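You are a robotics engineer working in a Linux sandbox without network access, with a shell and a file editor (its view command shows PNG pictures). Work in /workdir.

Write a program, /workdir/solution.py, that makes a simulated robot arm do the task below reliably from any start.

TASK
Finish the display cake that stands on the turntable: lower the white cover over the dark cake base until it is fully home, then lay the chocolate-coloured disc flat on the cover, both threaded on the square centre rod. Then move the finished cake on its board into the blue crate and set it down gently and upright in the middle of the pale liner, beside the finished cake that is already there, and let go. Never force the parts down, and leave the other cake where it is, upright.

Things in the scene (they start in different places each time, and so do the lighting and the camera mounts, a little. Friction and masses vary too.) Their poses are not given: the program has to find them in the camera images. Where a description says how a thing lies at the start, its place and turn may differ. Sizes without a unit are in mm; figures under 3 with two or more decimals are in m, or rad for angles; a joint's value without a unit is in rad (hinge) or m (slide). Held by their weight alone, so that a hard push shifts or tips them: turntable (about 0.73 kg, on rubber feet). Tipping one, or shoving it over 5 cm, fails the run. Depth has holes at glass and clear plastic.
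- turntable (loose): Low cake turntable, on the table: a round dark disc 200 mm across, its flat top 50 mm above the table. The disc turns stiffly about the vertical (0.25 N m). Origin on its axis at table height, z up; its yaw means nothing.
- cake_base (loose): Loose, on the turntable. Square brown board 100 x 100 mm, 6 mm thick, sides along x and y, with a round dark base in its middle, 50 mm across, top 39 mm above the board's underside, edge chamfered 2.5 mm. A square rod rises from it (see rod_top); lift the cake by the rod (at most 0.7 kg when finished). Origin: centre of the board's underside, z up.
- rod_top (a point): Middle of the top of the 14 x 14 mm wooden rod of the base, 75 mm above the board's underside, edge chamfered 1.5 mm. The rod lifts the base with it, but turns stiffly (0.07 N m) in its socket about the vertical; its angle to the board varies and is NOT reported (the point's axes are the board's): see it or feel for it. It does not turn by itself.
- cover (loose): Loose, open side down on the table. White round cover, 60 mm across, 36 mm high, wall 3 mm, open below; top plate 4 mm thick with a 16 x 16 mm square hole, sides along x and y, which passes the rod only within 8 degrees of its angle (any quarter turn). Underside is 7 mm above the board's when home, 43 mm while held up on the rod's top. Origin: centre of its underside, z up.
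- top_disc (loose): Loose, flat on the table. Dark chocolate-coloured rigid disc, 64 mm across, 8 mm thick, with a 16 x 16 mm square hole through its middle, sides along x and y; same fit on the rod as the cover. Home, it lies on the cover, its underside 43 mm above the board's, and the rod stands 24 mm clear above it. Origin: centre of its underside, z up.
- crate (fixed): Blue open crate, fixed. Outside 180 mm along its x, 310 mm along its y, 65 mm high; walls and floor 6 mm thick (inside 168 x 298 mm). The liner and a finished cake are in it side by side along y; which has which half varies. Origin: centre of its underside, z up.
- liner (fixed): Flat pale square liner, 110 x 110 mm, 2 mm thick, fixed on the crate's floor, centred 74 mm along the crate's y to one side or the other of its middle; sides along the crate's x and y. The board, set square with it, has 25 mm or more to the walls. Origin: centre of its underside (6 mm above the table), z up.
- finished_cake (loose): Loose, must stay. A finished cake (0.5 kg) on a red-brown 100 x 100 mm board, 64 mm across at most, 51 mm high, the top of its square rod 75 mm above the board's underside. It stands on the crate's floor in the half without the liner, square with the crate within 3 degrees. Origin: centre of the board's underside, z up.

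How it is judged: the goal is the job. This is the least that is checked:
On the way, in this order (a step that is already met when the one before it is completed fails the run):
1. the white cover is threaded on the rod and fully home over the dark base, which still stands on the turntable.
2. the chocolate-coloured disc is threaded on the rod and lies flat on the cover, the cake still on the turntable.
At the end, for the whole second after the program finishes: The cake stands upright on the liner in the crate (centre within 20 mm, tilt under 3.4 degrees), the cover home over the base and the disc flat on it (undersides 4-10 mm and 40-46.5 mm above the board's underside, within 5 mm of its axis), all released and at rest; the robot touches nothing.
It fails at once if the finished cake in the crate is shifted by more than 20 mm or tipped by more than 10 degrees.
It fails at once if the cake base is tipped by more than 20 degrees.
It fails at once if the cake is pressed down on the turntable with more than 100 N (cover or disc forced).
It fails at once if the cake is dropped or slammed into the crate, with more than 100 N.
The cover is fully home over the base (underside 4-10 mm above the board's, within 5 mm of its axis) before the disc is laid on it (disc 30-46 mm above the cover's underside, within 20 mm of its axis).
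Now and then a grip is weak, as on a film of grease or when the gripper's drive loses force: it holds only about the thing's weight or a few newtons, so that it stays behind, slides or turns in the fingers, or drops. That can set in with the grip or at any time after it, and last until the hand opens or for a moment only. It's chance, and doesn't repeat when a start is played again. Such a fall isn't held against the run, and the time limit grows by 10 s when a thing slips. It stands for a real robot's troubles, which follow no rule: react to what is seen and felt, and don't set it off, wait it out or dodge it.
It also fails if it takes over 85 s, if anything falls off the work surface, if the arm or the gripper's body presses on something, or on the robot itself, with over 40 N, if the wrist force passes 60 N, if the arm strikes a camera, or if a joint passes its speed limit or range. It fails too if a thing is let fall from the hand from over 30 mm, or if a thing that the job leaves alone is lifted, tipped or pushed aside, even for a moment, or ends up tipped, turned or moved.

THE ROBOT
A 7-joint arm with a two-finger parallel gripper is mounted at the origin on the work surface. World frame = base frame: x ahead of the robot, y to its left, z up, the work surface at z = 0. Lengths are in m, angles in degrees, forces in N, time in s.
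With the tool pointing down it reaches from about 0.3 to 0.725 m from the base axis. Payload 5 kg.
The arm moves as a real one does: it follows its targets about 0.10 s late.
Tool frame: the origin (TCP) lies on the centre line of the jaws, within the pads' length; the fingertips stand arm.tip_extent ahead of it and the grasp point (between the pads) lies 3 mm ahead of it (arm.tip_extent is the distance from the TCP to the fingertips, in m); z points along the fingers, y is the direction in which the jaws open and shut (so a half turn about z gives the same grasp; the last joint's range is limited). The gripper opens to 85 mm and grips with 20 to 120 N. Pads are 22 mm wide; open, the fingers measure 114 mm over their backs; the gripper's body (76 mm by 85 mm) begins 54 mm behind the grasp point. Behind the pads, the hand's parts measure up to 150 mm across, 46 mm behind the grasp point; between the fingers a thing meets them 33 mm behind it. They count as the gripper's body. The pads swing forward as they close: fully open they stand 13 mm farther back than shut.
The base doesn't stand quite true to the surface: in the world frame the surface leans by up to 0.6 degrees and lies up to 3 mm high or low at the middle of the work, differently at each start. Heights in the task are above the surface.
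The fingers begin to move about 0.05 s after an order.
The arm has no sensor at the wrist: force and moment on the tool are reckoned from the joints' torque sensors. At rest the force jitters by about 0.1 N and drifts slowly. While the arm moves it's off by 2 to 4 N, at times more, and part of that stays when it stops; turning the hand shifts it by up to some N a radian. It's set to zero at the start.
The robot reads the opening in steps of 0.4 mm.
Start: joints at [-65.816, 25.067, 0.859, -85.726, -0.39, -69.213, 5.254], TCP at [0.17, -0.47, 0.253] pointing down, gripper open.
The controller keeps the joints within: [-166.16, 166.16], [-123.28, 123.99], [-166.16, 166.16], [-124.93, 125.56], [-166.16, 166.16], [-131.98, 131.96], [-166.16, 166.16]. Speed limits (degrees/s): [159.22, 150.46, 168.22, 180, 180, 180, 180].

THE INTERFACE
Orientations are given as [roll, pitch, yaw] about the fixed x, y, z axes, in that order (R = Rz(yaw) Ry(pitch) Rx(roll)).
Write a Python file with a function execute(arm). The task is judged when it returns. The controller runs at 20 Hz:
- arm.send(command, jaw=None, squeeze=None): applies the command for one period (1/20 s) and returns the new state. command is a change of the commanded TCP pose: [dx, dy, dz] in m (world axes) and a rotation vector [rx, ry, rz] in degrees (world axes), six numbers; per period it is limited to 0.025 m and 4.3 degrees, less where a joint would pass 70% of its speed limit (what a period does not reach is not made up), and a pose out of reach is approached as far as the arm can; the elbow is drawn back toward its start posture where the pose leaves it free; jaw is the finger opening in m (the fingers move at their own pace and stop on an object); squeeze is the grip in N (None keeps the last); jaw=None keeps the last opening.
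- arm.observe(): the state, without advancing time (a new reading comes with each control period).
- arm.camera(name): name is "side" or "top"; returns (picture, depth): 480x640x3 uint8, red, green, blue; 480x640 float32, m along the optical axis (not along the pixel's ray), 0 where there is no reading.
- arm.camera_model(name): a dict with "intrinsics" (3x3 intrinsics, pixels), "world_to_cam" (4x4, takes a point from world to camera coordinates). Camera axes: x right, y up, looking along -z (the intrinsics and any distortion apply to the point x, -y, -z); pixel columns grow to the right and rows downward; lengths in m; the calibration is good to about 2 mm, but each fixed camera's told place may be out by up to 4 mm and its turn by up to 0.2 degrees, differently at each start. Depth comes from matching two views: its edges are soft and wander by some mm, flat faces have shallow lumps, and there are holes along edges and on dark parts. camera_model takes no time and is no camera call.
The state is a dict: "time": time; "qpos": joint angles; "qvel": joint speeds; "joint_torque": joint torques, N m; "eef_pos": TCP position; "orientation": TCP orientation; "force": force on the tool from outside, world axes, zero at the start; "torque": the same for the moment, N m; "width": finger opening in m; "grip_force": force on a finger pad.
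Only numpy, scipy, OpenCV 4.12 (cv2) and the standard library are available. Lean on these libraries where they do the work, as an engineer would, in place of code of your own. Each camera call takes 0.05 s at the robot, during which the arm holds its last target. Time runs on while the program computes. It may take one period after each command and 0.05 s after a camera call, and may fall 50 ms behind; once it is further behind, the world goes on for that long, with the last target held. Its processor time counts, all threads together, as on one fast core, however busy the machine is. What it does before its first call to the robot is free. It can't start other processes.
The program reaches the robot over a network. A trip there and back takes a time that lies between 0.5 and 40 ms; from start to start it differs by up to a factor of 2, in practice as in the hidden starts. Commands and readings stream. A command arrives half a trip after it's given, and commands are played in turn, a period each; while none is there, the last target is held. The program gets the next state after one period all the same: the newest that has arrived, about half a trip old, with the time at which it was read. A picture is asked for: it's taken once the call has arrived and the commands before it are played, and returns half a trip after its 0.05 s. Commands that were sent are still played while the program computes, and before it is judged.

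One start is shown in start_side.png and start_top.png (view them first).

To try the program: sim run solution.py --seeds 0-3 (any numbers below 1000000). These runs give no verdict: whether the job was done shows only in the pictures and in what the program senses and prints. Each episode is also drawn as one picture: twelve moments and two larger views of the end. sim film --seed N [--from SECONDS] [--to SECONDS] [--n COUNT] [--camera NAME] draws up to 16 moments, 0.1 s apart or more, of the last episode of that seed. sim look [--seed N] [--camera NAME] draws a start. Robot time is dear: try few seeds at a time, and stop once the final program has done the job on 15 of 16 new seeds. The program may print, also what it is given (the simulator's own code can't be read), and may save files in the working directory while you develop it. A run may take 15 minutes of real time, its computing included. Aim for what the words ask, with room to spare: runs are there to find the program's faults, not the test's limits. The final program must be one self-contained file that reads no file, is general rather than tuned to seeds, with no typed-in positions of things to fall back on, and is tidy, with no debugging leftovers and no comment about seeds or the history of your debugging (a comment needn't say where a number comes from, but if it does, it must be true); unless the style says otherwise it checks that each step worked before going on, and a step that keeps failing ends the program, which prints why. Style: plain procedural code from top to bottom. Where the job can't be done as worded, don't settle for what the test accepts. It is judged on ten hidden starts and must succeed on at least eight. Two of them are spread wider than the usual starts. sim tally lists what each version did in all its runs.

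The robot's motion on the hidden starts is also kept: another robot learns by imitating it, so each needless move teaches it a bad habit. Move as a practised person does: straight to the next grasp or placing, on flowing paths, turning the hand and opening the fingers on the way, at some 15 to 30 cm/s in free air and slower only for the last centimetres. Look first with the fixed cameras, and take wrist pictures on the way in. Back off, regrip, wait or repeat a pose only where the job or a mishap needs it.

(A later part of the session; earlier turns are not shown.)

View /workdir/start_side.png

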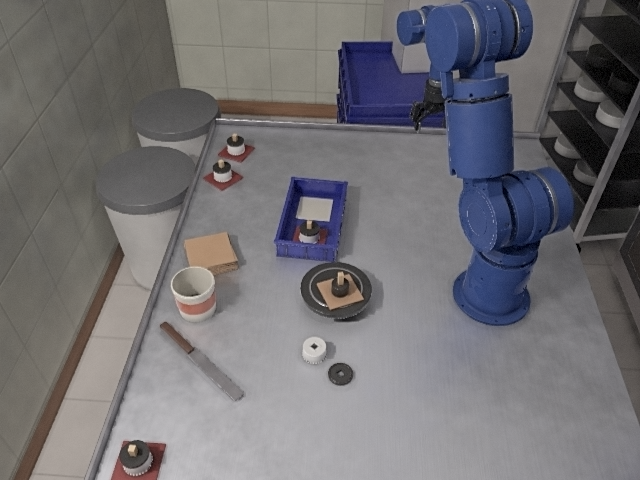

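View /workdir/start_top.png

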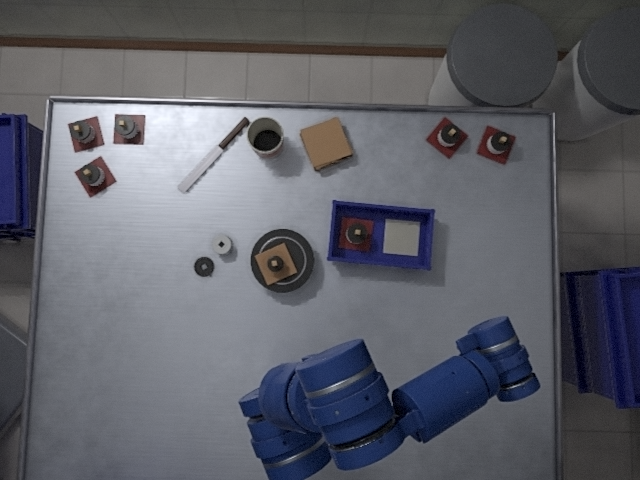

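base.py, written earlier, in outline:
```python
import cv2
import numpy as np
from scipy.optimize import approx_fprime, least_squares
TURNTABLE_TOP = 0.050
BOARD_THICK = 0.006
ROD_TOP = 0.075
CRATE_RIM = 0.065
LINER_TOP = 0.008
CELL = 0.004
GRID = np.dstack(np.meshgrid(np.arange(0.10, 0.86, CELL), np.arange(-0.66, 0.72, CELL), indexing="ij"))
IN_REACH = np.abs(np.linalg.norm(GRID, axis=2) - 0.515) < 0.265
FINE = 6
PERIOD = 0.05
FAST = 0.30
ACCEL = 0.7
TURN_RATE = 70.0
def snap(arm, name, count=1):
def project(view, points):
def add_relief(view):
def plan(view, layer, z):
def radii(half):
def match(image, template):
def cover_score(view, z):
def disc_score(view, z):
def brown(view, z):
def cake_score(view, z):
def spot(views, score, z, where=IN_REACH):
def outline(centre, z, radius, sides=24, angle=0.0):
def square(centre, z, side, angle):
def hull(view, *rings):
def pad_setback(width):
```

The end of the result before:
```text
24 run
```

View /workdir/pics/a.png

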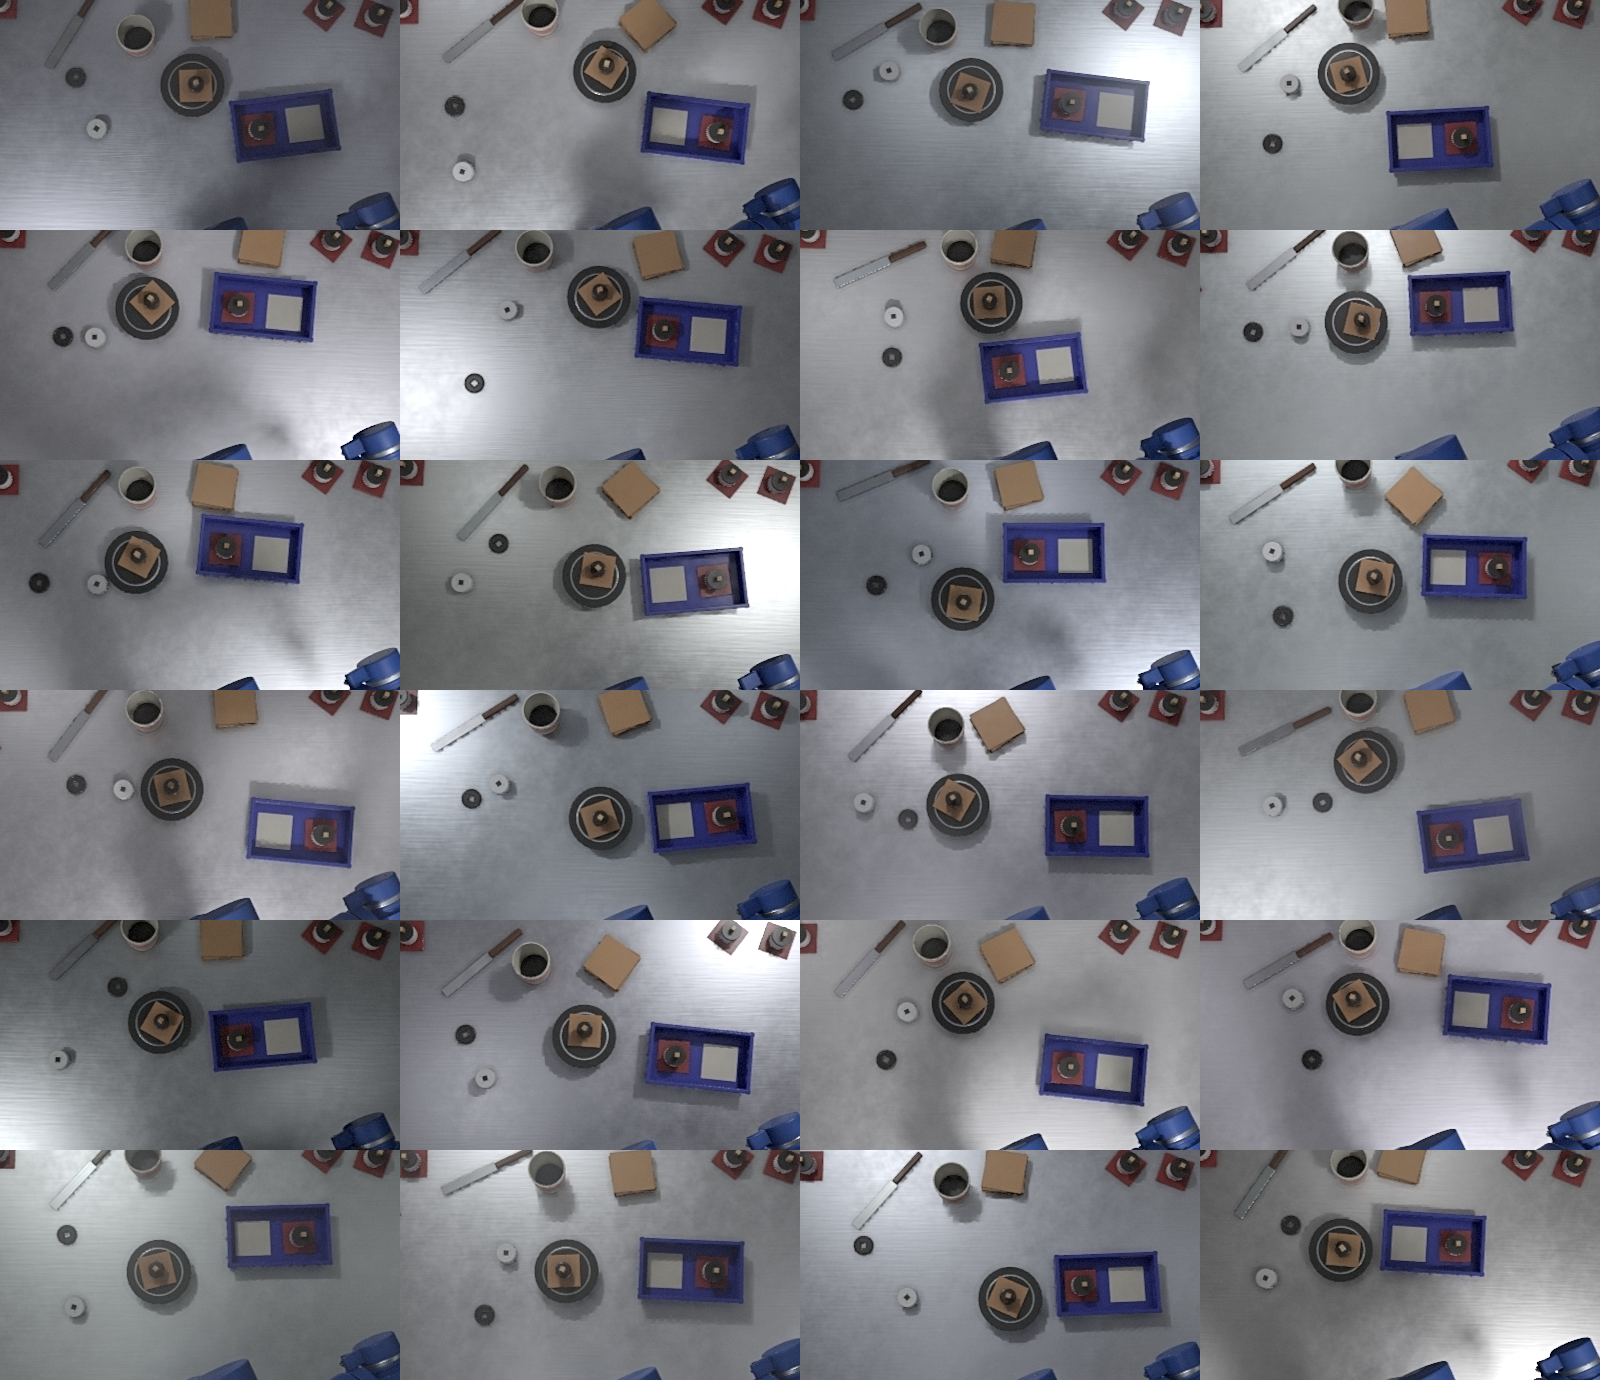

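```bash
cd /workdir; cat > v_new.py <<'E'
from base import *
import base
O=dict(gamma=1.,blur=.6,sharp=.6,fs=.04,hs=.016,rs=.014)

def tint(view, z):
    return cv2.split(plan(view, "colour", z) / view["white"])

def brown(view, z):
    red, green, blue = tint(view, z)
    return ((red - blue > 0.18 * red) & (green - blue > 0.28 * (red - blue)) & (red > 0.2)).astype(np.float32)
base.brown=brown

def walls(view, centre, low, high, side, angle, facing):
    bottom, top = square(centre, low, side, angle), square(centre, high, side, angle)
    faces = [np.array([bottom[k - 1], bottom[k], top[k], top[k - 1]]) for k in range(4)]
    return [hull(view, face) for face in faces if facing * (face.mean(0) - centre)[:2] @ (view["eye"] - face[0])[:2] > 0]

def hole_faces(view, centre, low, high, angle):
    mouth = hull(view, square(centre, high, O['hs'], angle))
    if view["name"] == "top":
        return [cv2.intersectConvexConvex(mouth, hull(view, square(centre, low, O['hs'], angle)))[1][:, 0]]
    clipped = [cv2.intersectConvexConvex(mouth, wall) for wall in walls(view, centre, low, high, O['hs'], angle, -1)]
    return [mouth] + [polygon[:, 0] for area, polygon in clipped if area > 0.05]

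def cover_model(view, c, a):
    return hull(view, outline(c, 0.036, 0.019)), hole_faces(view, c, 0.032, 0.036, a)
def dischole_model(view, c, a):
    return hull(view, outline(c, 0.008, 0.019)), hole_faces(view, c, 0.0, 0.008, a)
def disc_model(view, c, a):
    top=outline(c,.008,.032,32)
    return hull(view,outline(c,.008,.039),outline(c,0,.039)), [hull(view,top,outline(c,0,.032,32)),hull(view,top)][:1+(view['name']=='side')]+hole_faces(view, c, 0.0, 0.008, a)
def rod_model(view,c,a):
    f=walls(view,c,.039,.074,O['rs'],a,1)+[hull(view,square(c,.074,O['rs'],a))]
    if view['name']=='top': return hull(view,outline(c,.039,.021),outline(c,.075,.014)),f
    return hull(view,outline(c,.039,.021)),f
def board_model(view,c,a):
    return hull(view,square(c,0,.116,a),square(c,.006,.116,a)),[hull(view,square(c,0,.1,a),square(c,.006,.1,a)),hull(view,square(c,.006,.1,a)),hull(view,outline(c,.006,.025),outline(c,.0375,.025)),hull(view,square(c,.039,.014,a),square(c,.075,.014,a))]

def fit(view, model, centre, angles, free=(1,1,1)):
    window = model(view, centre, angles[0])[0]
    corner = np.floor(window.min(axis=0)).astype(int) - 2
    size = np.ceil(window.max(axis=0)).astype(int) + 3 - corner
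    mask = cv2.fillConvexPoly(np.zeros(size[::-1], np.uint8), np.int32((window - corner) * 16+.5), 1, shift=4) > 0
    seen = view["grey"][corner[1]:corner[1] + size[1], corner[0]:corner[0] + size[0]][mask]
    seen=seen**O['gamma']
    seen = (seen - seen.mean()) / seen.std()
    ramps = (np.argwhere(mask) - size[::-1] / 2) / size[0]
    def residual(pose):
        faces = model(view, centre + [pose[0] / 1000, pose[1] / 1000, 0], pose[2] * 5)[1]
        labels = np.zeros(size[::-1] * FINE, np.uint8)
        for label, face in enumerate(faces, 1):
            cv2.fillConvexPoly(labels, np.int32(((face - corner + 0.5) * FINE - 0.5) * 16), label, shift=4)
        cover = cv2.merge([cv2.resize(cv2.compare(labels, label, cv2.CMP_EQ), size, interpolation=cv2.INTER_AREA)
                           for label in range(len(faces) + 1)]).astype(np.float32) / 255
        cover = cv2.GaussianBlur(cover, (0, 0), O['blur'])
        cover = (cover + O['sharp'] * (cover - cv2.GaussianBlur(cover, (0, 0), 1.2)))[mask]
        basis = np.hstack([cover, cover[:, :1] * ramps])
        return basis @ np.linalg.solve(basis.T @ basis + 0.02 * np.eye(basis.shape[1]), basis.T @ seen) - seen
    def refine(pose, rounds):
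        return least_squares(lambda d: residual(pose+d), np.zeros(3), lambda d: np.stack([residual(pose+d+e)-residual(pose+d-e) for e in np.eye(3)*.5],1),
                             loss="soft_l1", f_scale=0.3, max_nfev=rounds, xtol=0.01, ftol=0.003)
    pose=np.array([0,0,angles[0]/5.])
    if len(angles)>1:
        pose+=refine(pose,3).x
        pose[2]=min(angles,key=lambda a:np.sum(residual([*pose[:2],a/5])**2))/5
    r=refine(pose,6);pose+=r.x
    sd=5*r.fun.std()*np.sqrt(np.linalg.inv(r.jac.T@r.jac+1e-6*np.eye(3))[2,2])
    return centre+[pose[0]/1000,pose[1]/1000,0],pose[2]*5%90,sd,r.fun.std()
E
cat > fake.py <<'E'
import pickle,glob,numpy as np
np.set_printoptions(precision=2,suppress=True,linewidth=220)
D=[pickle.load(open(f,'rb')) for f in sorted(glob.glob('/workdir/data/g*.pkl'))]
class Arm:
    tip_extent=.022
    def __init__(s,d): s.d=d;s.i=0
    def camera(s,n): s.i+=1;return s.d[n][s.i%2]
    def camera_model(s,n): return s.d[n+'_m']
    def observe(s): return s.d['obs']
E
cat > t3.py <<'E'
from fake import *
from v_new import *
import time
cv2.setNumThreads(1)
A=np.arange(0,90,15.);w=lambda a:(a+45)%90-45
S=[];R=[]
for d in D:
    t=time.time()
    V=[snap(Arm(d),n,2) for n in('top','side')]
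    for v in V:add_relief(v)
    sl=(V[0]['slope']+V[1]['slope'])/2
    o={};sc=[]
    for nm,f,z,m in(('cover',cover_score,0,cover_model),('disc',disc_score,0,disc_model),('cake',cake_score,.05,board_model)):
        s,c=spot(V,f,z);sc.append(s)
        if nm=='cake': c=[c[0],c[0]]
        c=[x+[0,0,sl@(x[:2]-[.5,.1])] for x in c]
        o[nm]=[fit(v,m,fit(v,m,x,A)[0],A) for v,x in zip(V,c)]
    S.append((V,o))
    o['rod']=[fit(v,rod_model,x[0],A) for v,x in zip(V,o['cake'])]
    dd=lambda n:(o[n][1][0]-o[n][0][0])[:2]*1000
    r=np.r_[dd('cover')-dd('cake'),dd('disc')-dd('cake'),(o['rod'][0][0]-o['cake'][0][0])[:2]*1000,(o['rod'][1][0]-o['cake'][1][0])[:2]*1000,[w(o[n][1][1]-o[n][0][1]) for n in('cover','disc','cake','rod')]]
    R.append(r);print(np.array(sc),dd('cake'),r,'%.2f'%(time.time()-t))
print(np.median(R,0),np.std(R,0),sep='\n')
pickle.dump(S,open('/tmp/S.pkl','wb'))
E
OMP_NUM_THREADS=1 python3 t3.py
```

```text
[0.92 0.95 0.37] [11.24  2.37] [ -9.17  -2.97  -8.82  -0.4    0.68  -2.18   3.58   2.96   0.75   0.   -20.32  40.5 ] 3.53
[0.95 0.96 0.33] [ 5.42 -1.4 ] [ -3.04   6.83  -4.08  10.01  -2.37   0.4   -1.14  20.93   0.37   4.5  -35.94  -7.82] 3.62
[0.92 0.98 0.44] [-6.38 13.6 ] [  3.45 -12.57   3.   -10.37   6.02  -2.57  -6.47   2.62  -3.34  -0.68   7.97 -24.98] 3.96
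[0.91 0.94 0.32] [-12.48   6.77] [  6.28 -15.07   6.47 -15.69  -0.95   0.28   0.41  -0.43   0.18 -12.52 -10.02  29.53] 5.16
[0.94 0.96 0.33] [-15.15  19.25] [  6.6  -31.23   6.31 -30.64  -0.17  -0.6    4.3   -8.54   2.23  -3.99  -0.52 -31.96] 3.73
[0.92 0.96 0.4 ] [-3.28 -0.1 ] [ 1.75 -0.52  2.17  0.48  0.18 -0.83  1.44 -3.47 -3.12  0.85 -0.31  9.65] 3.59
[0.95 0.94 0.45] [9.71 1.55] [-8.69 -1.88 -8.98 -0.47  2.18  0.69 -4.06  1.55 -2.38  0.71  9.77 15.19] 3.45
[0.91 0.95 0.46] [-4.38 26.83] [  9.32 -21.44   8.28 -20.4    3.95  -1.38   2.75  -3.87  -3.11   0.01  14.08  -7.54] 4.12
[0.95 0.97 0.35] [  4.04 -15.84] [  0.68  17.44   0.57  19.24   2.08   2.74  -0.26  -0.83   1.04  -1.35  15.49 -11.11] 3.47
[0.9  0.96 0.39] [-1.04 10.47] [ 1.42 -2.25  1.2  -1.63 -0.81  0.34  0.39 -2.14 -0.   -4.18  0.85  3.85] 4.43
[0.93 0.92 0.42] [  5.69 -15.88] [ 0.29  1.6   1.63  1.92  0.01 -0.05 -0.22  5.41 -2.63 -0.26 -0.52  4.98] 4.57
[0.93 0.96 0.33] [19.39 13.14] [-21.82 -13.72 -21.12 -12.81  -5.33   1.12   0.92   9.84   1.44   2.71  -5.57  33.43] 3.90
[0.93 0.96 0.33] [-0.41 -8.57] [ 1.01  8.05  0.65  9.   -0.91 -1.2   2.27  1.62  2.64 -9.18  1.75 29.74] 4.44
[0.93 0.95 0.34] [-2.17  2.72] [  0.58 -14.94   1.21 -13.46   3.08  -0.23   0.     1.74   0.94  -4.98  41.89 -43.72] 4.23
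[0.92 0.95 0.62] [-0.34 -6.48] [-1.   -1.66 -2.24 -1.08  1.34  0.99  0.78 -4.69 -2.02 -5.    0.52 -6.61] 4.51
[0.89 0.95 0.34] [-21.29  -4.71] [ 24.43   9.21  24.85  11.75  -3.46  -1.77   2.46   7.87  -2.05 -14.95 -25.68 -35.93] 3.92
[0.94 0.94 0.38] [19.43 11.07] [-16.26 -12.5  -16.72 -11.31   6.66   2.21  -1.84   1.13  -7.09   4.44  10.05 -24.86] 4.14
[0.92 0.97 0.35] [5.09 8.42] [ -1.02 -22.8   -0.4  -21.24   0.06   0.77  -1.05  -1.4    0.42   2.25  26.73  -6.06] 4.11
[0.94 0.96 0.33] [-2.91 11.17] [  5.83 -14.     4.84 -10.8    2.41  -1.74  -1.09   0.83  -0.29   2.01   2.74  41.58] 4.20
[0.94 0.94 0.35] [ 32.2  -31.73] [-32.88  26.48 -32.87  27.5    0.15   0.95  -0.88   1.43  -1.68  -7.03  32.94  12.22] 4.46
[0.93 0.96 0.55] [0.33 5.74] [ 0.15 -3.18  0.98 -2.13  0.18 -0.5   0.08 -3.49 -1.72 -0.76  0.77 -6.5 ] 4.53
[0.94 0.97 0.35] [-1.39 11.24] [ 0.19 -1.72  0.35 -1.45 -0.13  0.42  0.92 -2.51 -1.46  0.01  0.29  0.13] 4.24
[0.93 0.96 0.33] [ -7.73 -12.3 ] [ 10.63  15.22  11.58  17.42  -1.68   0.01   5.19 -13.52  -1.46  -4.12 -19.49  16.36] 4.21
[0.91 0.96 0.63] [ 4.43 -3.73] [-0.2  -2.48  0.58 -0.28  1.03  0.61  0.09 -1.42  0.53 12.26  0.2   8.84] 4.30
[0.93 0.96 0.34] [ 9.16 23.19] [ -3.04 -14.73  -2.43 -13.48  -0.8    1.39  -0.47  -2.19  -2.6  -14.96  37.53  -4.45] 3.94
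[0.93 0.96 0.34] [-2.63 -2.96] [ -1.87  -4.45  -1.58  -3.19  -1.61  -0.75  -0.88  -3.25  -0.88 -12.78  42.2   26.45] 3.69
[0.93 0.95 0.33] [20.91 20.63] [-19.03 -27.   -20.58 -24.61   1.36   3.29   3.32   2.84 -13.03   0.   -37.32 -17.37] 3.81
[0.91 0.95 0.35] [  8.65 -28.19] [ -8.48  26.14  -8.93  27.51   5.63   0.59   0.73  -2.04  -2.79   0.03  31.41 -20.04] 3.53
[0.93 0.96 0.33] [8.82 4.85] [ -6.1   -4.59  -7.52  -2.19  -0.71  -2.98  -3.75   4.36  -5.11 -28.69 -15.44   0.47] 2.99
[0.94 0.95 0.34] [ 4.3  24.25] [ -2.3  -25.84  -0.9  -23.7    0.02   0.23   2.55   4.36   6.07   1.74  -4.18 -44.01] 2.85
[0.93 0.96 0.34] [0.18 0.16] [ 0.13 -0.85  0.77  0.72  0.28  0.37  0.38 -2.6   5.64  0.03 -0.85  0.39] 3.35
[0.93 0.94 0.34] [ 2.36 -0.07] [ -0.24  -2.29   0.03  -1.21   0.28   0.28   1.11  -8.64   0.24  -2.2   -0.54 -13.82] 3.78
[-0.03 -2.73  0.46 -1.54  0.16  0.28  0.38 -0.63 -1.17 -0.47  0.4  -2.16]
[10.14 14.01 10.28 14.08  2.51  1.4   2.36  5.95  3.41  7.4  19.88 22.67]
```

```bash
cd /workdir; cat > t4.py <<'E'
from fake import *
from v_new import *
rows=[]
for k,d in enumerate(D):
    V=[snap(Arm(d),n,2) for n in('top','side')]
    for v in V:add_relief(v)
    if k in(0,1,3,4,10,18):
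        print([v['white'] for v in V])
        rows.append(np.hstack([np.hstack([(plan(v,'colour',.056)/v['white']*120).clip(0,255)[...,::-1],np.dstack([brown(v,.056)*255]*3)]) for v in V]))
cv2.imwrite('pics/a.png',np.vstack(rows).astype(np.uint8))
E
python3 t4.py
```

View /workdir/pics/a.png

```text
[array([109., 110., 113.], dtype=float32), array([142. , 141.5, 143. ], dtype=float32)]
[array([105.5, 107. , 113. ], dtype=float32), array([166. , 163.5, 169.5], dtype=float32)]
[array([117.5, 122. , 128.5], dtype=float32), array([175.5, 175.5, 178. ], dtype=float32)]
[array([133.5, 135. , 137.5], dtype=float32), array([156.5, 156.5, 155. ], dtype=float32)]
[array([123.  , 124.25, 125.  ], dtype=float32), array([171.5, 168. , 166. ], dtype=float32)]
[array([92., 95., 97.], dtype=float32), array([155.5, 154. , 156. ], dtype=float32)]
```

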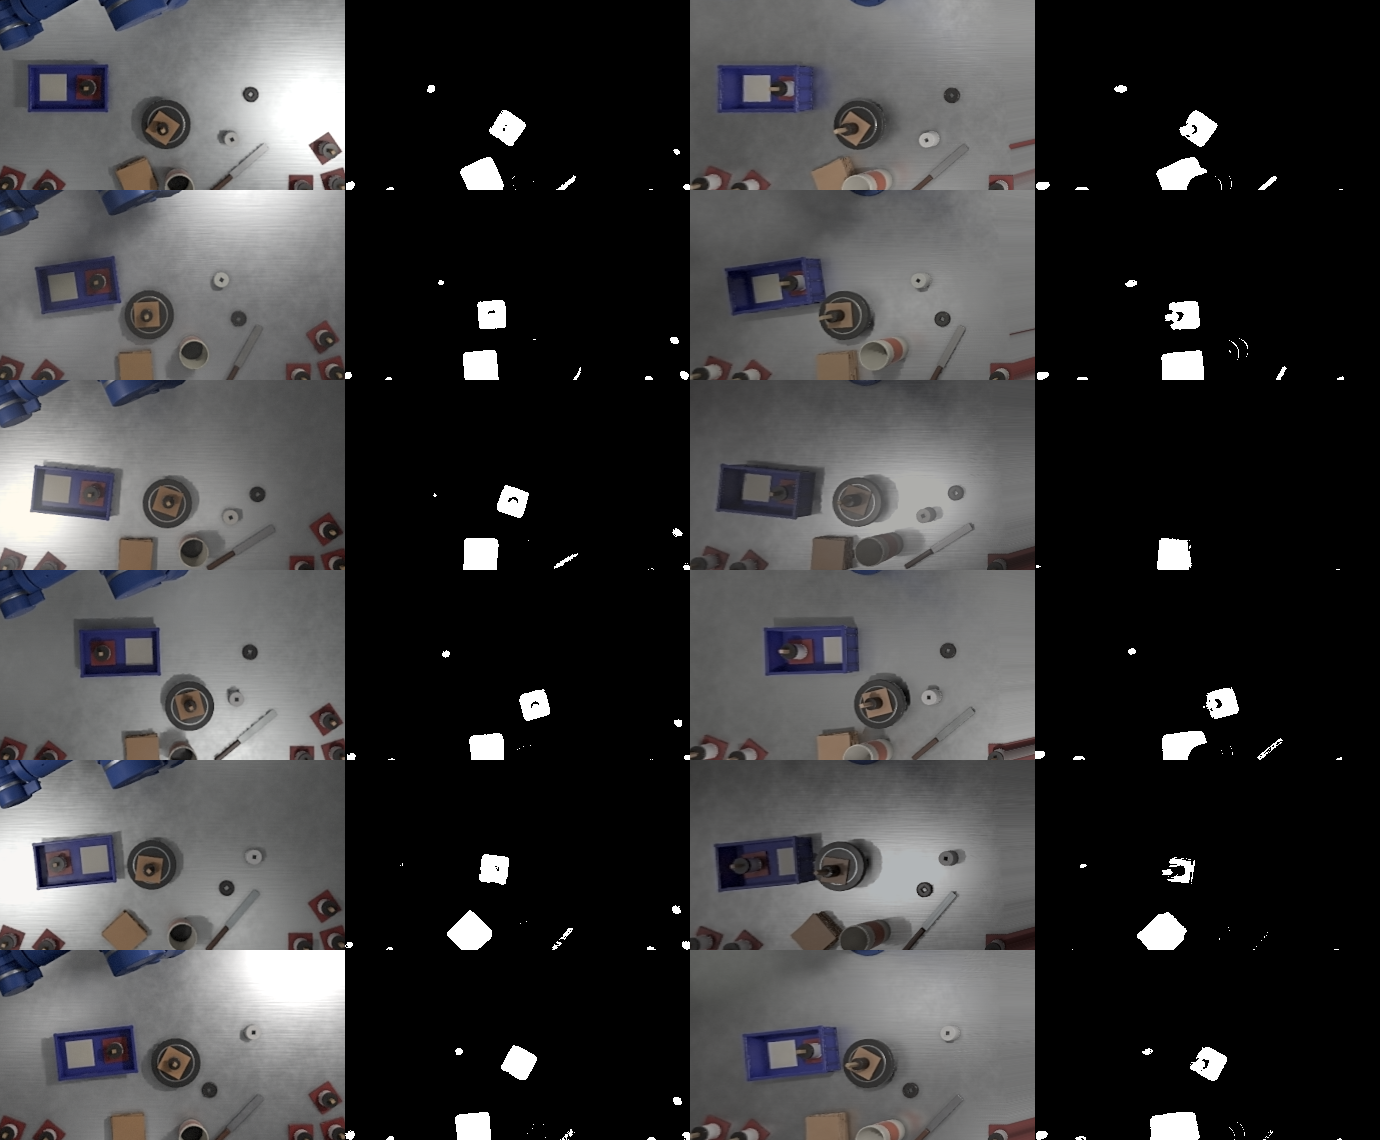

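```bash
cd /workdir; python3 - <<'E'
s=open('v_new.py').read()
s=s.replace("def walls(","""def add_warm(view):
    red,green,blue=cv2.split(view['colour']/view['white'])
    view['warm']=red-blue
    view['yellow']=np.clip(np.minimum(red-blue,3*(green-blue)),0,None)
def cake_score(view,z):
    r=radii(.076)
    return match(plan(view,'yellow',z+.006),np.clip((.066-r)/.02,0,1)*np.clip((r-.024)/.008,0.15,1))
def walls(""",1)
s=s.replace("angles, free=(1,1,1))","angles, layer='grey')").replace('seen = view["grey"]','seen = view[layer]').replace("seen=seen**O['gamma']","seen=seen**O['gamma'] if layer=='grey' else seen")
open('v_new.py','w').write(s)
E
cat > t3.py <<'E'
from fake import *
from v_new import *
import time
from multiprocessing import Pool
cv2.setNumThreads(1)
A=np.arange(0,90,15.);w=lambda a:(a+45)%90-45
def one(d):
    V=[snap(Arm(d),n,2) for n in('top','side')]
    for v in V:add_relief(v);add_warm(v)
    sl=(V[0]['slope']+V[1]['slope'])/2
    o={};sc=[]
    for nm,f,z,m in(('cover',cover_score,0,cover_model),('disc',disc_score,0,disc_model),('cake',cake_score,.05,board_model)):
        s,c=spot(V,f,z);sc.append(s)
        if nm=='cake': c=[c[0],c[0]+(o['disc'][1][0]-o['disc'][0][0])]
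        c=[x+[0,0,sl@(x[:2]-[.5,.1])] for x in c]
        L='yellow' if nm=='cake' else 'grey'
        o[nm]=[fit(v,m,fit(v,m,x,A,L)[0],A,L) for v,x in zip(V,c)]
    o['cakeg']=[fit(v,board_model,x[0],[x[1]]) for v,x in zip(V,o['cake'])]
    o['rod']=[fit(v,rod_model,x[0],A) for v,x in zip(V,o['cake'])]
    dd=lambda n:(o[n][1][0]-o[n][0][0])[:2]*1000
    r=np.r_[dd('cover')-dd('cake'),dd('cover')-dd('cakeg'),dd('disc')-dd('cover'),(o['rod'][0][0]-o['cake'][0][0])[:2]*1000,(o['rod'][0][0]-o['cakeg'][0][0])[:2]*1000,[w(o[n][1][1]-o[n][0][1]) for n in('cover','disc','cake','rod')]]
    return (V,o),r,np.r_[sc,dd('cake')]
X=Pool(4).map(one,D)
for x in X:print(x[2],x[1])
R=[x[1] for x in X]
print(np.median(R,0),np.std(R,0),sep='\n')
pickle.dump([x[0] for x in X],open('/tmp/S.pkl','wb'))
E
OMP_NUM_THREADS=1 python3 t3.py
```

```text
[0.92 0.95 0.85 1.89 0.53] [ 0.19 -1.13  0.05 -2.23  0.34  2.57 -0.44 -0.73 -0.1  -0.66  0.75  0.   -0.91 -0.62]
[0.95 0.96 0.85 3.6  8.63] [-1.23 -3.2  -0.9  -4.18 -1.03  3.19  0.32  0.86  0.41  0.39  0.37  4.5   1.09 -6.25]
[ 0.92  0.98  0.82 -5.19  2.13] [ 2.26 -1.1   1.88 -2.13 -0.45  2.2  -0.73  0.1  -0.73  0.09 -3.34 -0.68 -0.06  2.59]
[ 0.91  0.94  0.83 -5.81 -9.34] [ -0.4    1.04  -1.25  -0.21   0.19  -0.62   0.15  -0.57   0.7   -0.71   0.18 -12.52   0.4   34.58]
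[  0.94   0.96   0.86  -8.15 -11.66] [-0.4  -0.32 -0.61 -2.11 -0.29  0.59  0.03 -0.22  0.83  0.25  2.23 -3.99  0.05 -3.06]
[ 0.92  0.96  0.86 -2.36 -1.71] [ 0.83  1.08  1.62 -0.3   0.42  1.    0.4  -0.61  0.4  -0.61 -3.12  0.85  0.09 12.28]
[ 0.95  0.94  0.84  1.42 -0.42] [-0.4   0.09 -0.98 -0.66 -0.29  1.41 -0.61 -0.72 -0.02 -0.6  -2.38  0.71  1.62  5.33]
[0.91 0.95 0.86 4.14 5.99] [ 0.79 -0.6  -0.3  -1.61 -1.03  1.04 -0.14  0.87  1.01  0.93 -3.11  0.01  0.98  2.84]
[0.95 0.97 0.86 3.81 2.91] [  0.91  -1.3    1.14  -3.11  -0.11   1.8    0.37  -0.42   0.42  -0.19   1.04  -1.35  -0.59 -10.08]
[ 0.9   0.96  0.85 -0.66  8.38] [ 1.04 -0.16  1.17 -1.99 -0.22  0.62 -0.5   0.22 -0.7   0.51 -0.   -4.18 -0.12  3.85]
[  0.93   0.92   0.84   5.64 -17.19] [ 0.34  2.91  0.2   1.75  1.34  0.32 -0.16 -0.01  0.02  0.1  -2.63 -0.26  0.13  0.93]
[ 0.93  0.96  0.85 -0.03  0.74] [-2.41 -1.32 -1.75 -0.97  0.69  0.9  -0.08 -0.6  -0.08 -0.6   1.44  2.71 -0.31 -8.84]
[ 0.93  0.96  0.86  0.36 -1.07] [ 0.24  0.55 -0.09 -1.35 -0.36  0.96  0.5   0.4   0.7   0.47  2.64 -9.18 -0.64 15.46]
[  0.93   0.95   0.85  -2.03 -10.62] [ 0.44 -1.6  -0.22 -2.43  0.63  1.48  0.23  1.03  0.83  0.78  0.94 -4.98 -0.6   0.16]
[ 0.92  0.95  0.86 -0.59 -8.55] [-0.76  0.41 -0.72 -1.59 -1.24  0.58  0.66  0.92  1.03  0.84 -2.02 -5.    0.69 10.45]
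[0.89 0.95 0.84 2.91 6.87] [  0.24  -2.37  -0.95  -2.79   0.42   2.54  -0.06   0.59   0.5    0.72  -2.05 -14.95   0.15  37.81]
[ 0.94  0.94  0.85  2.85 -1.2 ] [ 0.32 -0.23 -1.08 -1.62 -0.46  1.19  0.07  0.23  1.41  0.65 -7.09  4.44  0.04  6.26]
[  0.92   0.97   0.85   5.22 -14.28] [-1.15 -0.1  -0.94 -0.6   0.62  1.55 -0.16  0.02  0.22 -0.02  0.42  2.25  0.5  -5.4 ]
[ 0.94  0.96  0.86  1.8  -1.  ] [ 1.12 -1.83  0.85 -2.47 -0.99  3.2  -0.21  0.03  0.22 -0.16 -0.29  2.01 -0.03 -5.26]
[ 0.94  0.94  0.86 -0.28 -2.95] [-0.4  -2.29 -1.15 -3.49  0.02  1.02  0.71 -0.64  1.11 -0.42 -1.68 -7.03  0.57 25.31]
[0.93 0.96 0.86 0.55 4.09] [-0.06 -1.53  0.31 -3.04  0.83  1.04 -0.05 -0.53 -0.02 -0.53 -1.72 -0.76  1.22 -7.48]
[ 0.94  0.97  0.87 -1.02  9.36] [-0.17  0.16 -0.15 -1.62  0.16  0.27  0.16  0.5   0.34  0.69 -1.46  0.01  0.68  1.17]
[0.93 0.96 0.85 3.19 4.42] [-0.3  -1.5  -0.95 -2.91  0.96  2.21 -0.38  0.1  -0.03  0.61 -1.46 -4.12 -0.41 -2.79]
[ 0.91  0.96  0.86  4.23 -5.26] [ 0.   -0.95 -0.05 -2.47  0.77  2.2   0.61  0.55  1.    0.64  0.53 12.26 -0.13  5.41]
[0.93 0.96 0.85 6.32 9.83] [ -0.2   -1.37  -0.38  -2.63   0.62   1.25   0.02  -0.29   0.2   -0.25  -2.6  -14.96   0.38  11.42]
[ 0.93  0.96  0.84 -5.12 -4.92] [  0.63  -2.48   0.06  -3.25   0.29   1.26   0.01  -0.4    0.32  -0.59  -0.88 -12.78  -0.37   6.38]
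[ 0.93  0.95  0.85  0.44 -5.6 ] [  1.45  -0.77   1.51  -1.65  -1.55   2.39   0.46   0.02   0.37   0.12 -13.03   0.    -0.17  -2.06]
[ 0.91  0.95  0.85  0.58 -1.2 ] [-0.4  -0.86 -0.43 -1.71 -0.45  1.37  0.41  0.29  0.34  0.43 -2.79  0.03  0.32 -1.6 ]
[0.93 0.96 0.87 2.6  0.66] [  0.12  -0.4   -0.25  -1.4   -1.41   2.41  -0.13  -0.36   0.2    0.12  -5.11 -28.69   0.07  37.22]
[ 0.94  0.95  0.85  3.42 -0.13] [-1.43 -1.46 -2.11 -3.28  1.4   2.15 -0.65 -0.13  0.24  0.11  6.07  1.74  0.58  4.86]
[ 0.93  0.96  0.85  0.07 -0.96] [ 0.24  0.26  0.27 -0.59  0.64  1.57 -0.17  0.15 -0.06  0.33  5.64  0.03 -0.37  0.14]
[ 0.93  0.94  0.87  2.18 -1.47] [ -0.06  -0.89  -0.21  -2.46   0.27   1.08  -0.63  -0.09   0.15   0.3    0.24  -2.2   -0.18 -34.13]
[ 0.06 -0.87 -0.24 -2.05  0.17  1.31 -0.02  0.02  0.33  0.12 -1.17 -0.47  0.06  1.88]
[ 0.88  1.2   0.94  1.17  0.76  0.85  0.39  0.5   0.48  0.5   3.41  7.4   0.57 14.15]
```

```bash
cd /workdir; cat > t5.py <<'E'
from fake import *
from v_new import *
import v_new
from multiprocessing import Pool
from scipy.ndimage import map_coordinates
cv2.setNumThreads(1)
S=pickle.load(open('/tmp/S.pkl','rb'));A=np.arange(0,90,15.);w=lambda a:(a+45)%90-45
def harm(v,c,z,sign,r0=.009):
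    g=np.arange(-.016,.0161,.001);X,Y=np.meshgrid(g,g);R=np.hypot(X,Y)
    u=project(v,np.dstack([X+c[0],Y+c[1],X*0+c[2]+z]))
    I=map_coordinates(v['grey'],[u[...,1],u[...,0]],order=3 if 0 else 1)
    W=np.exp(-.5*((R-r0)/.002)**2)
    return np.degrees(np.angle(-sign*np.sum((I-np.average(I,weights=W))*W*np.exp(4j*np.arctan2(Y,X)))))/4%90
def one(a):
    (V,o),opt=a;O.update(opt)
    return [fit(v,m,x[0],A)[1:3] for n,m in(('cover',cover_model),('disc',dischole_model),('rod',rod_model)) for v,x in zip(V,o[n] if n!='rod' else o['cake'])]
def rep(tag,R):
    d=w(R[:,0::2]-R[:,1::2]);print(tag,'med',np.median(abs(d),0),'p80',np.percentile(abs(d),80,0),'rms',np.sqrt((d**2).mean(0)))
H=np.array([[harm(v,x[0],z,s,r) for n,z,s,r in(('cover',.036,-1,.009),('disc',.006,1,.009),('rod',.074,1,.008)) for v,x in zip(V,o[n])] for V,o in S]);rep('harm',H)
d0=dict(O);out=[]
for opt in({},{'gamma':2.2},{'blur':.45},{'blur':.75,'sharp':1.2},{'hs':.015,'rs':.015},{'hs':.017,'rs':.013}):
    with Pool(4) as p:R=np.array(p.map(one,[(s,{**d0,**opt}) for s in S]))
    rep(opt,R[...,0]);print('    vs harm',np.median(abs(w(R[...,0]-H)),0),'sd',np.median(R[...,1],0));out.append(R)
print(np.c_[out[0][:,2:4].reshape(-1,4),H[:,2:4],out[0][:,4:6].reshape(-1,4),H[:,4]].round(0))
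T=[]
for V,o in S:
    t=[]
    for n,z in(('disc',.006),('rod',.065)):
      for v,x in zip(V,o[n]):
        u=project(v,x[0]+[0,0,z]).round().astype(int);p=v['grey'][u[1]-8:u[1]+8,u[0]-8:u[0]+8];t.append(cv2.resize(cv2.normalize(p,None,0,255,cv2.NORM_MINMAX),None,fx=6,fy=6,interpolation=0))
    T.append(np.hstack(t))
cv2.imwrite('pics/a.png',np.hstack([np.vstack(T[i:i+8]) for i in range(0,32,8)]).astype(np.uint8))
E
OMP_NUM_THREADS=1 python3 t5.py
```

View /workdir/pics/a.png

```text
harm med [ 1.23  9.4  10.38] p80 [ 1.95 27.31 20.44] rms [ 1.83 20.11 17.48]
{} med [1.91 3.91 5.4 ] p80 [ 4.42  9.63 12.1 ] rms [ 3.62 10.13 14.79]
    vs harm [ 1.5   1.04  2.76 12.46  1.28  9.4 ] sd [1.44 0.85 3.96 2.38 1.55 2.71]
{'gamma': 2.2} med [1.64 4.19 7.42] p80 [ 2.44 11.13 22.2 ] rms [ 2.4  12.46 16.28]
    vs harm [ 0.84  0.84  3.79 12.74  1.92  8.31] sd [1.02 1.1  3.29 2.52 1.2  2.44]
{'blur': 0.45} med [1.77 3.98 5.06] p80 [ 3.39 12.34  9.14] rms [ 3.69 10.79 10.12]
    vs harm [ 1.58  1.14  2.59 12.37  1.77 10.47] sd [1.34 0.73 2.56 1.87 1.33 2.19]
{'blur': 0.75, 'sharp': 1.2} med [2.61 4.26 5.55] p80 [ 4.46 11.13  9.83] rms [ 3.94 10.15 12.48]
    vs harm [ 2.24  0.93  3.22 11.98  2.21 10.37] sd [1.65 1.15 4.16 2.68 1.69 2.94]
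{'hs': 0.015, 'rs': 0.015} med [1.8  5.2  6.26] p80 [ 3.13 11.98 14.43] rms [ 2.39 11.01 15.15]
    vs harm [ 0.85  1.03  4.21 12.82  1.22 10.64] sd [0.95 0.97 3.62 3.18 1.46 2.94]
{'hs': 0.017, 'rs': 0.013} med [2.29 5.06 5.24] p80 [ 4.81 10.47 18.62] rms [ 4.71 11.95 15.14]
    vs harm [ 2.77  1.54  2.81 11.31  1.92 13.26] sd [2.53 0.96 3.76 2.2  1.86 2.99]
[[49.  2. 45.  2. 48. 44. 31.  1. 31.  2. 29.]
 [62.  4. 64.  2. 63. 72. 22.  2. 16.  6. 16.]
 [79.  6. 69.  1. 70. 68. 72.  1. 75.  1. 74.]
 [40.  4. 39.  4. 42. 40. 27.  1. 61. 22. 27.]
 [80.  4. 82.  2. 83. 67. 25.  1. 22.  3. 26.]
 [15.  3. 16.  2.  9. 82. 56.  1. 69.  6. 59.]
 [45.  2. 45.  2. 44. 37. 19.  2. 25.  2. 14.]
 [ 2.  1.  6.  1.  3. 51. 66.  2. 69.  3. 66.]
 [71.  1. 72.  2. 71. 71. 75.  2. 65.  3. 70.]
 [ 3.  2. 87.  1. 88. 85. 63.  1. 67.  4. 60.]
 [39.  2. 36.  3. 42. 21. 46.  1. 47.  9. 46.]
 [58.  2. 57.  2. 58. 62.  9.  2.  0.  1.  9.]
 [89.  5. 88.  2. 87. 42. 60.  1. 75. 17. 59.]
 [60.  8. 69.  3. 67. 90. 62.  2. 62.  2. 63.]
 [14.  8. 89.  2. 86. 19. 60.  2. 70.  6. 67.]
 [86.  3. 77.  9. 83.  4. 55.  2.  3.  1. 55.]
 [ 3.  4. 11.  1.  8. 89. 31.  2. 37.  3. 30.]
 [29.  1. 27.  4. 29.  1. 60.  1. 54.  1. 57.]
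 [90.  6. 16.  3. 12. 71. 58.  2. 52.  1. 53.]
 [32.  5. 27.  1. 23. 28. 56.  2. 81. 36. 55.]
 [65.  4. 57.  2. 65. 69. 48.  2. 41.  7. 55.]
 [44.  3. 45.  2. 45. 43. 74.  2. 75.  3. 72.]
 [78.  1. 70.  5. 78. 86.  3.  2. 90.  1.  4.]
 [17.  4. 33.  2. 17. 23. 45.  1. 50.  3. 47.]
 [72.  6. 79.  3.  3. 78. 64.  2. 76.  2. 66.]
 [ 6.  5. 87.  3.  5. 89. 74.  2. 80.  3. 73.]
 [46.  6. 44.  3. 45. 72. 60.  1. 58.  2. 60.]
 [18.  4. 19.  2. 13. 22. 79.  1. 78.  2. 84.]
 [12.  5.  2.  5. 16. 68. 35.  3. 72.  2. 35.]
 [ 8.  5. 48.  4. 46. 13. 57.  1. 62.  2. 58.]
 [62.  3. 63.  3. 70. 70. 41.  1. 41.  2. 41.]
 [60.  4. 57.  3. 58. 21. 40.  1.  6.  6. 40.]]
```

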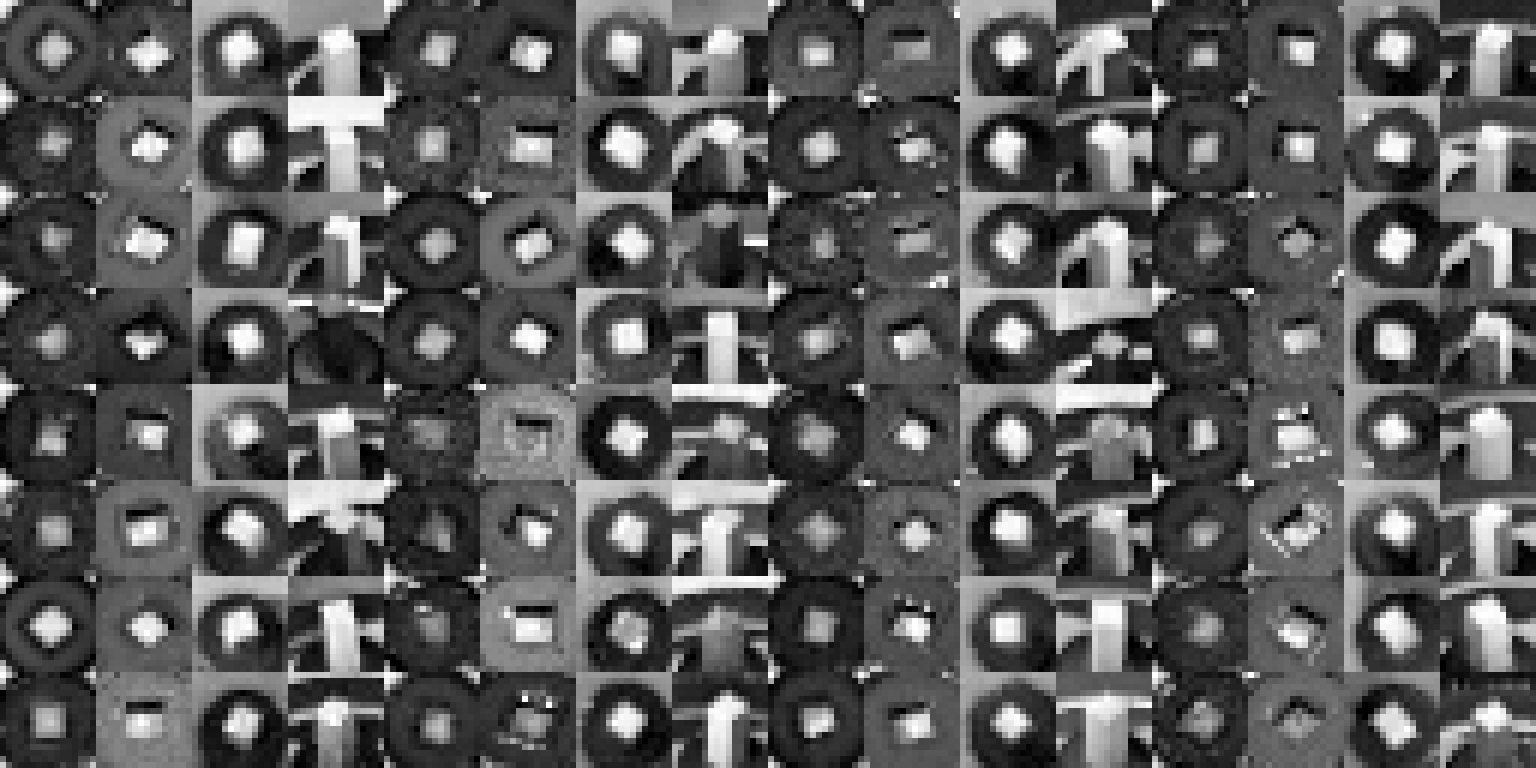

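```bash
cd /workdir; python3 - <<'E'
s=open('v_new.py').read()
s=s.replace("    def refine(","""    if angles is SW:
        c=np.array([np.sum(residual([0,0,a/5])**2) for a in SW])
        return -np.sum(np.log(c)*np.exp(4j*np.radians(SW)))/len(SW)
    def refine(""")
s+="SW=np.arange(0,90,11.25)\n"
open('v_new.py','w').write(s)
s=open('t5.py').read()
s=s[:s.index('def one')]+'''
def one(a):
    (V,o),opt=a;O.update(opt)
    return [fit(v,m,x[0],SW) for n,m in(('cover',cover_model),('disc',dischole_model),('rod',rod_model)) for v,x in zip(V,o[n])]
def rep(tag,R):
    d=w(R[:,0::2]-R[:,1::2]);print(tag,'med',np.median(abs(d),0),'p80',np.percentile(abs(d),80,0),'rms',np.sqrt((d**2).mean(0)))
H=np.array([[harm(v,x[0],z,s,r) for n,z,s,r in(('cover',.036,-1,.009),('disc',.006,1,.009),('rod',.074,1,.008)) for v,x in zip(V,o[n])] for V,o in S]);rep('harm',H)
d0=dict(O);out=[]
for opt in({'hs':.0153,'rs':.0135},{},{'gamma':2.2},{'blur':.45},{'blur':.5,'sharp':1.2},{'hs':.0145,'rs':.0145},{'hs':.0153,'rs':.0135,'blur':.5,'gamma':1.5}):
    with Pool(4) as p:Z=np.array(p.map(one,[(s,{**d0,**opt}) for s in S]))
    R=np.degrees(np.angle(Z))/4%90
    rep(opt,R);print('    vs harm',np.median(abs(w(R-H)),0),'amp',np.median(abs(Z),0));out.append((R,abs(Z)*100))
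R,Z=out[0]
print(np.c_[R[:,2:4],H[:,2],Z[:,2:4],R[:,4:6],H[:,4],Z[:,4:6]].round(0))
'''
open('t6.py','w').write(s)
E
OMP_NUM_THREADS=1 python3 t6.py
```

```text
harm med [ 1.23  9.4  10.38] p80 [ 1.95 27.31 20.44] rms [ 1.83 20.11 17.48]
{'hs': 0.0153, 'rs': 0.0135} med [1.39 5.13 4.35] p80 [ 2.44  8.7  10.23] rms [ 2.24  7.29 12.39]
    vs harm [ 0.27  0.96  1.78 13.25  1.24 12.36] amp [0.42 0.4  0.11 0.13 0.25 0.16]
{} med [1.45 4.94 4.6 ] p80 [ 3.07  9.39 10.57] rms [ 2.54  8.57 12.18]
    vs harm [ 0.49  1.93  1.93 10.5   1.07 10.59] amp [0.33 0.45 0.12 0.15 0.27 0.16]
{'gamma': 2.2} med [0.93 4.98 4.91] p80 [ 2.7   8.8  11.91] rms [ 2.01  8.23 12.87]
    vs harm [ 0.34  1.25  1.89 13.22  1.41  8.92] amp [0.42 0.37 0.11 0.14 0.31 0.2 ]
{'blur': 0.45} med [1.43 4.43 5.5 ] p80 [ 3.02  8.59 10.64] rms [ 2.38  6.51 11.66]
    vs harm [ 0.69  1.86  1.19 12.34  1.32 10.6 ] amp [0.32 0.44 0.12 0.16 0.26 0.16]
{'blur': 0.5, 'sharp': 1.2} med [1.36 4.65 5.95] p80 [ 2.95  8.62 10.59] rms [ 2.36  6.75 11.23]
    vs harm [ 0.73  1.84  1.53 12.57  1.36 10.97] amp [0.32 0.42 0.12 0.16 0.26 0.16]
{'hs': 0.0145, 'rs': 0.0145} med [1.36 5.87 6.19] p80 [ 2.26  9.8  11.14] rms [ 2.19  8.3  12.33]
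    vs harm [ 0.37  0.63  1.62 12.81  1.21 11.25] amp [0.41 0.31 0.1  0.11 0.27 0.15]
{'hs': 0.0153, 'rs': 0.0135, 'blur': 0.5, 'gamma': 1.5} med [1.17 4.87 4.37] p80 [2.48 8.35 9.35] rms [ 2.01  6.44 12.67]
    vs harm [ 0.31  0.92  1.61 12.08  1.55 11.1 ] amp [0.42 0.38 0.12 0.14 0.31 0.18]
[[48. 43. 48. 16. 20. 35. 45. 29. 23. 10.]
 [62. 67. 63.  4. 12. 21. 13. 16. 23. 12.]
 [78. 73. 70.  6. 10. 72. 71. 74. 31. 43.]
 [41. 28. 42. 11.  9. 28. 50. 27. 26.  2.]
 [81. 76. 83. 12. 12. 27. 31. 26. 24.  8.]
 [14. 20.  9. 16. 14. 59. 65. 59. 30. 11.]
 [43. 43. 44. 20. 18. 23. 19. 14. 32. 17.]
 [ 3.  6.  3. 21. 21. 62. 62. 66. 24. 14.]
 [68. 69. 71. 31. 18. 71. 56. 70. 19.  3.]
 [83. 88. 88. 15. 21. 65. 65. 60. 29. 22.]
 [42. 35. 42. 27.  7. 47. 51. 46. 25.  4.]
 [59. 58. 58. 25. 11. 13.  3.  9. 23. 32.]
 [89. 82. 87.  4. 15. 60. 64. 59. 38.  0.]
 [69. 63. 67.  7. 16. 63. 61. 63. 16. 27.]
 [ 9. 89. 86.  3. 19. 65. 48. 67. 18.  4.]
 [82. 73. 83. 15.  3. 55. 85. 55. 20. 25.]
 [13. 13.  8.  4. 29. 31. 35. 30. 21. 34.]
 [29. 28. 29. 31.  7. 61. 57. 57. 41. 32.]
 [18. 16. 12.  2.  8. 58. 55. 53. 30. 23.]
 [28. 21. 23.  9. 18. 55.  3. 55. 18.  2.]
 [65. 51. 65. 10. 18. 49. 49. 55. 26.  7.]
 [45. 50. 45. 13. 15. 70. 68. 72. 23. 14.]
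 [79. 71. 78. 32. 10.  4.  1.  4. 24. 22.]
 [20. 28. 17. 15.  7. 47. 44. 47. 29. 21.]
 [ 1. 74.  3.  2.  7. 65. 74. 66. 19. 17.]
 [ 3. 80.  5. 12. 17. 78. 82. 73. 14. 11.]
 [47. 45. 45.  7. 10. 58. 58. 60. 41. 29.]
 [15. 18. 13.  6. 19. 82. 75. 84. 35. 25.]
 [ 9. 86. 16.  8.  0. 35. 45. 35. 15. 15.]
 [44. 44. 46.  7.  8. 58. 60. 58. 26. 23.]
 [64. 61. 70. 14. 15. 40. 48. 41. 32. 18.]
 [59. 60. 58.  9. 10. 40. 10. 40. 35.  4.]]
```

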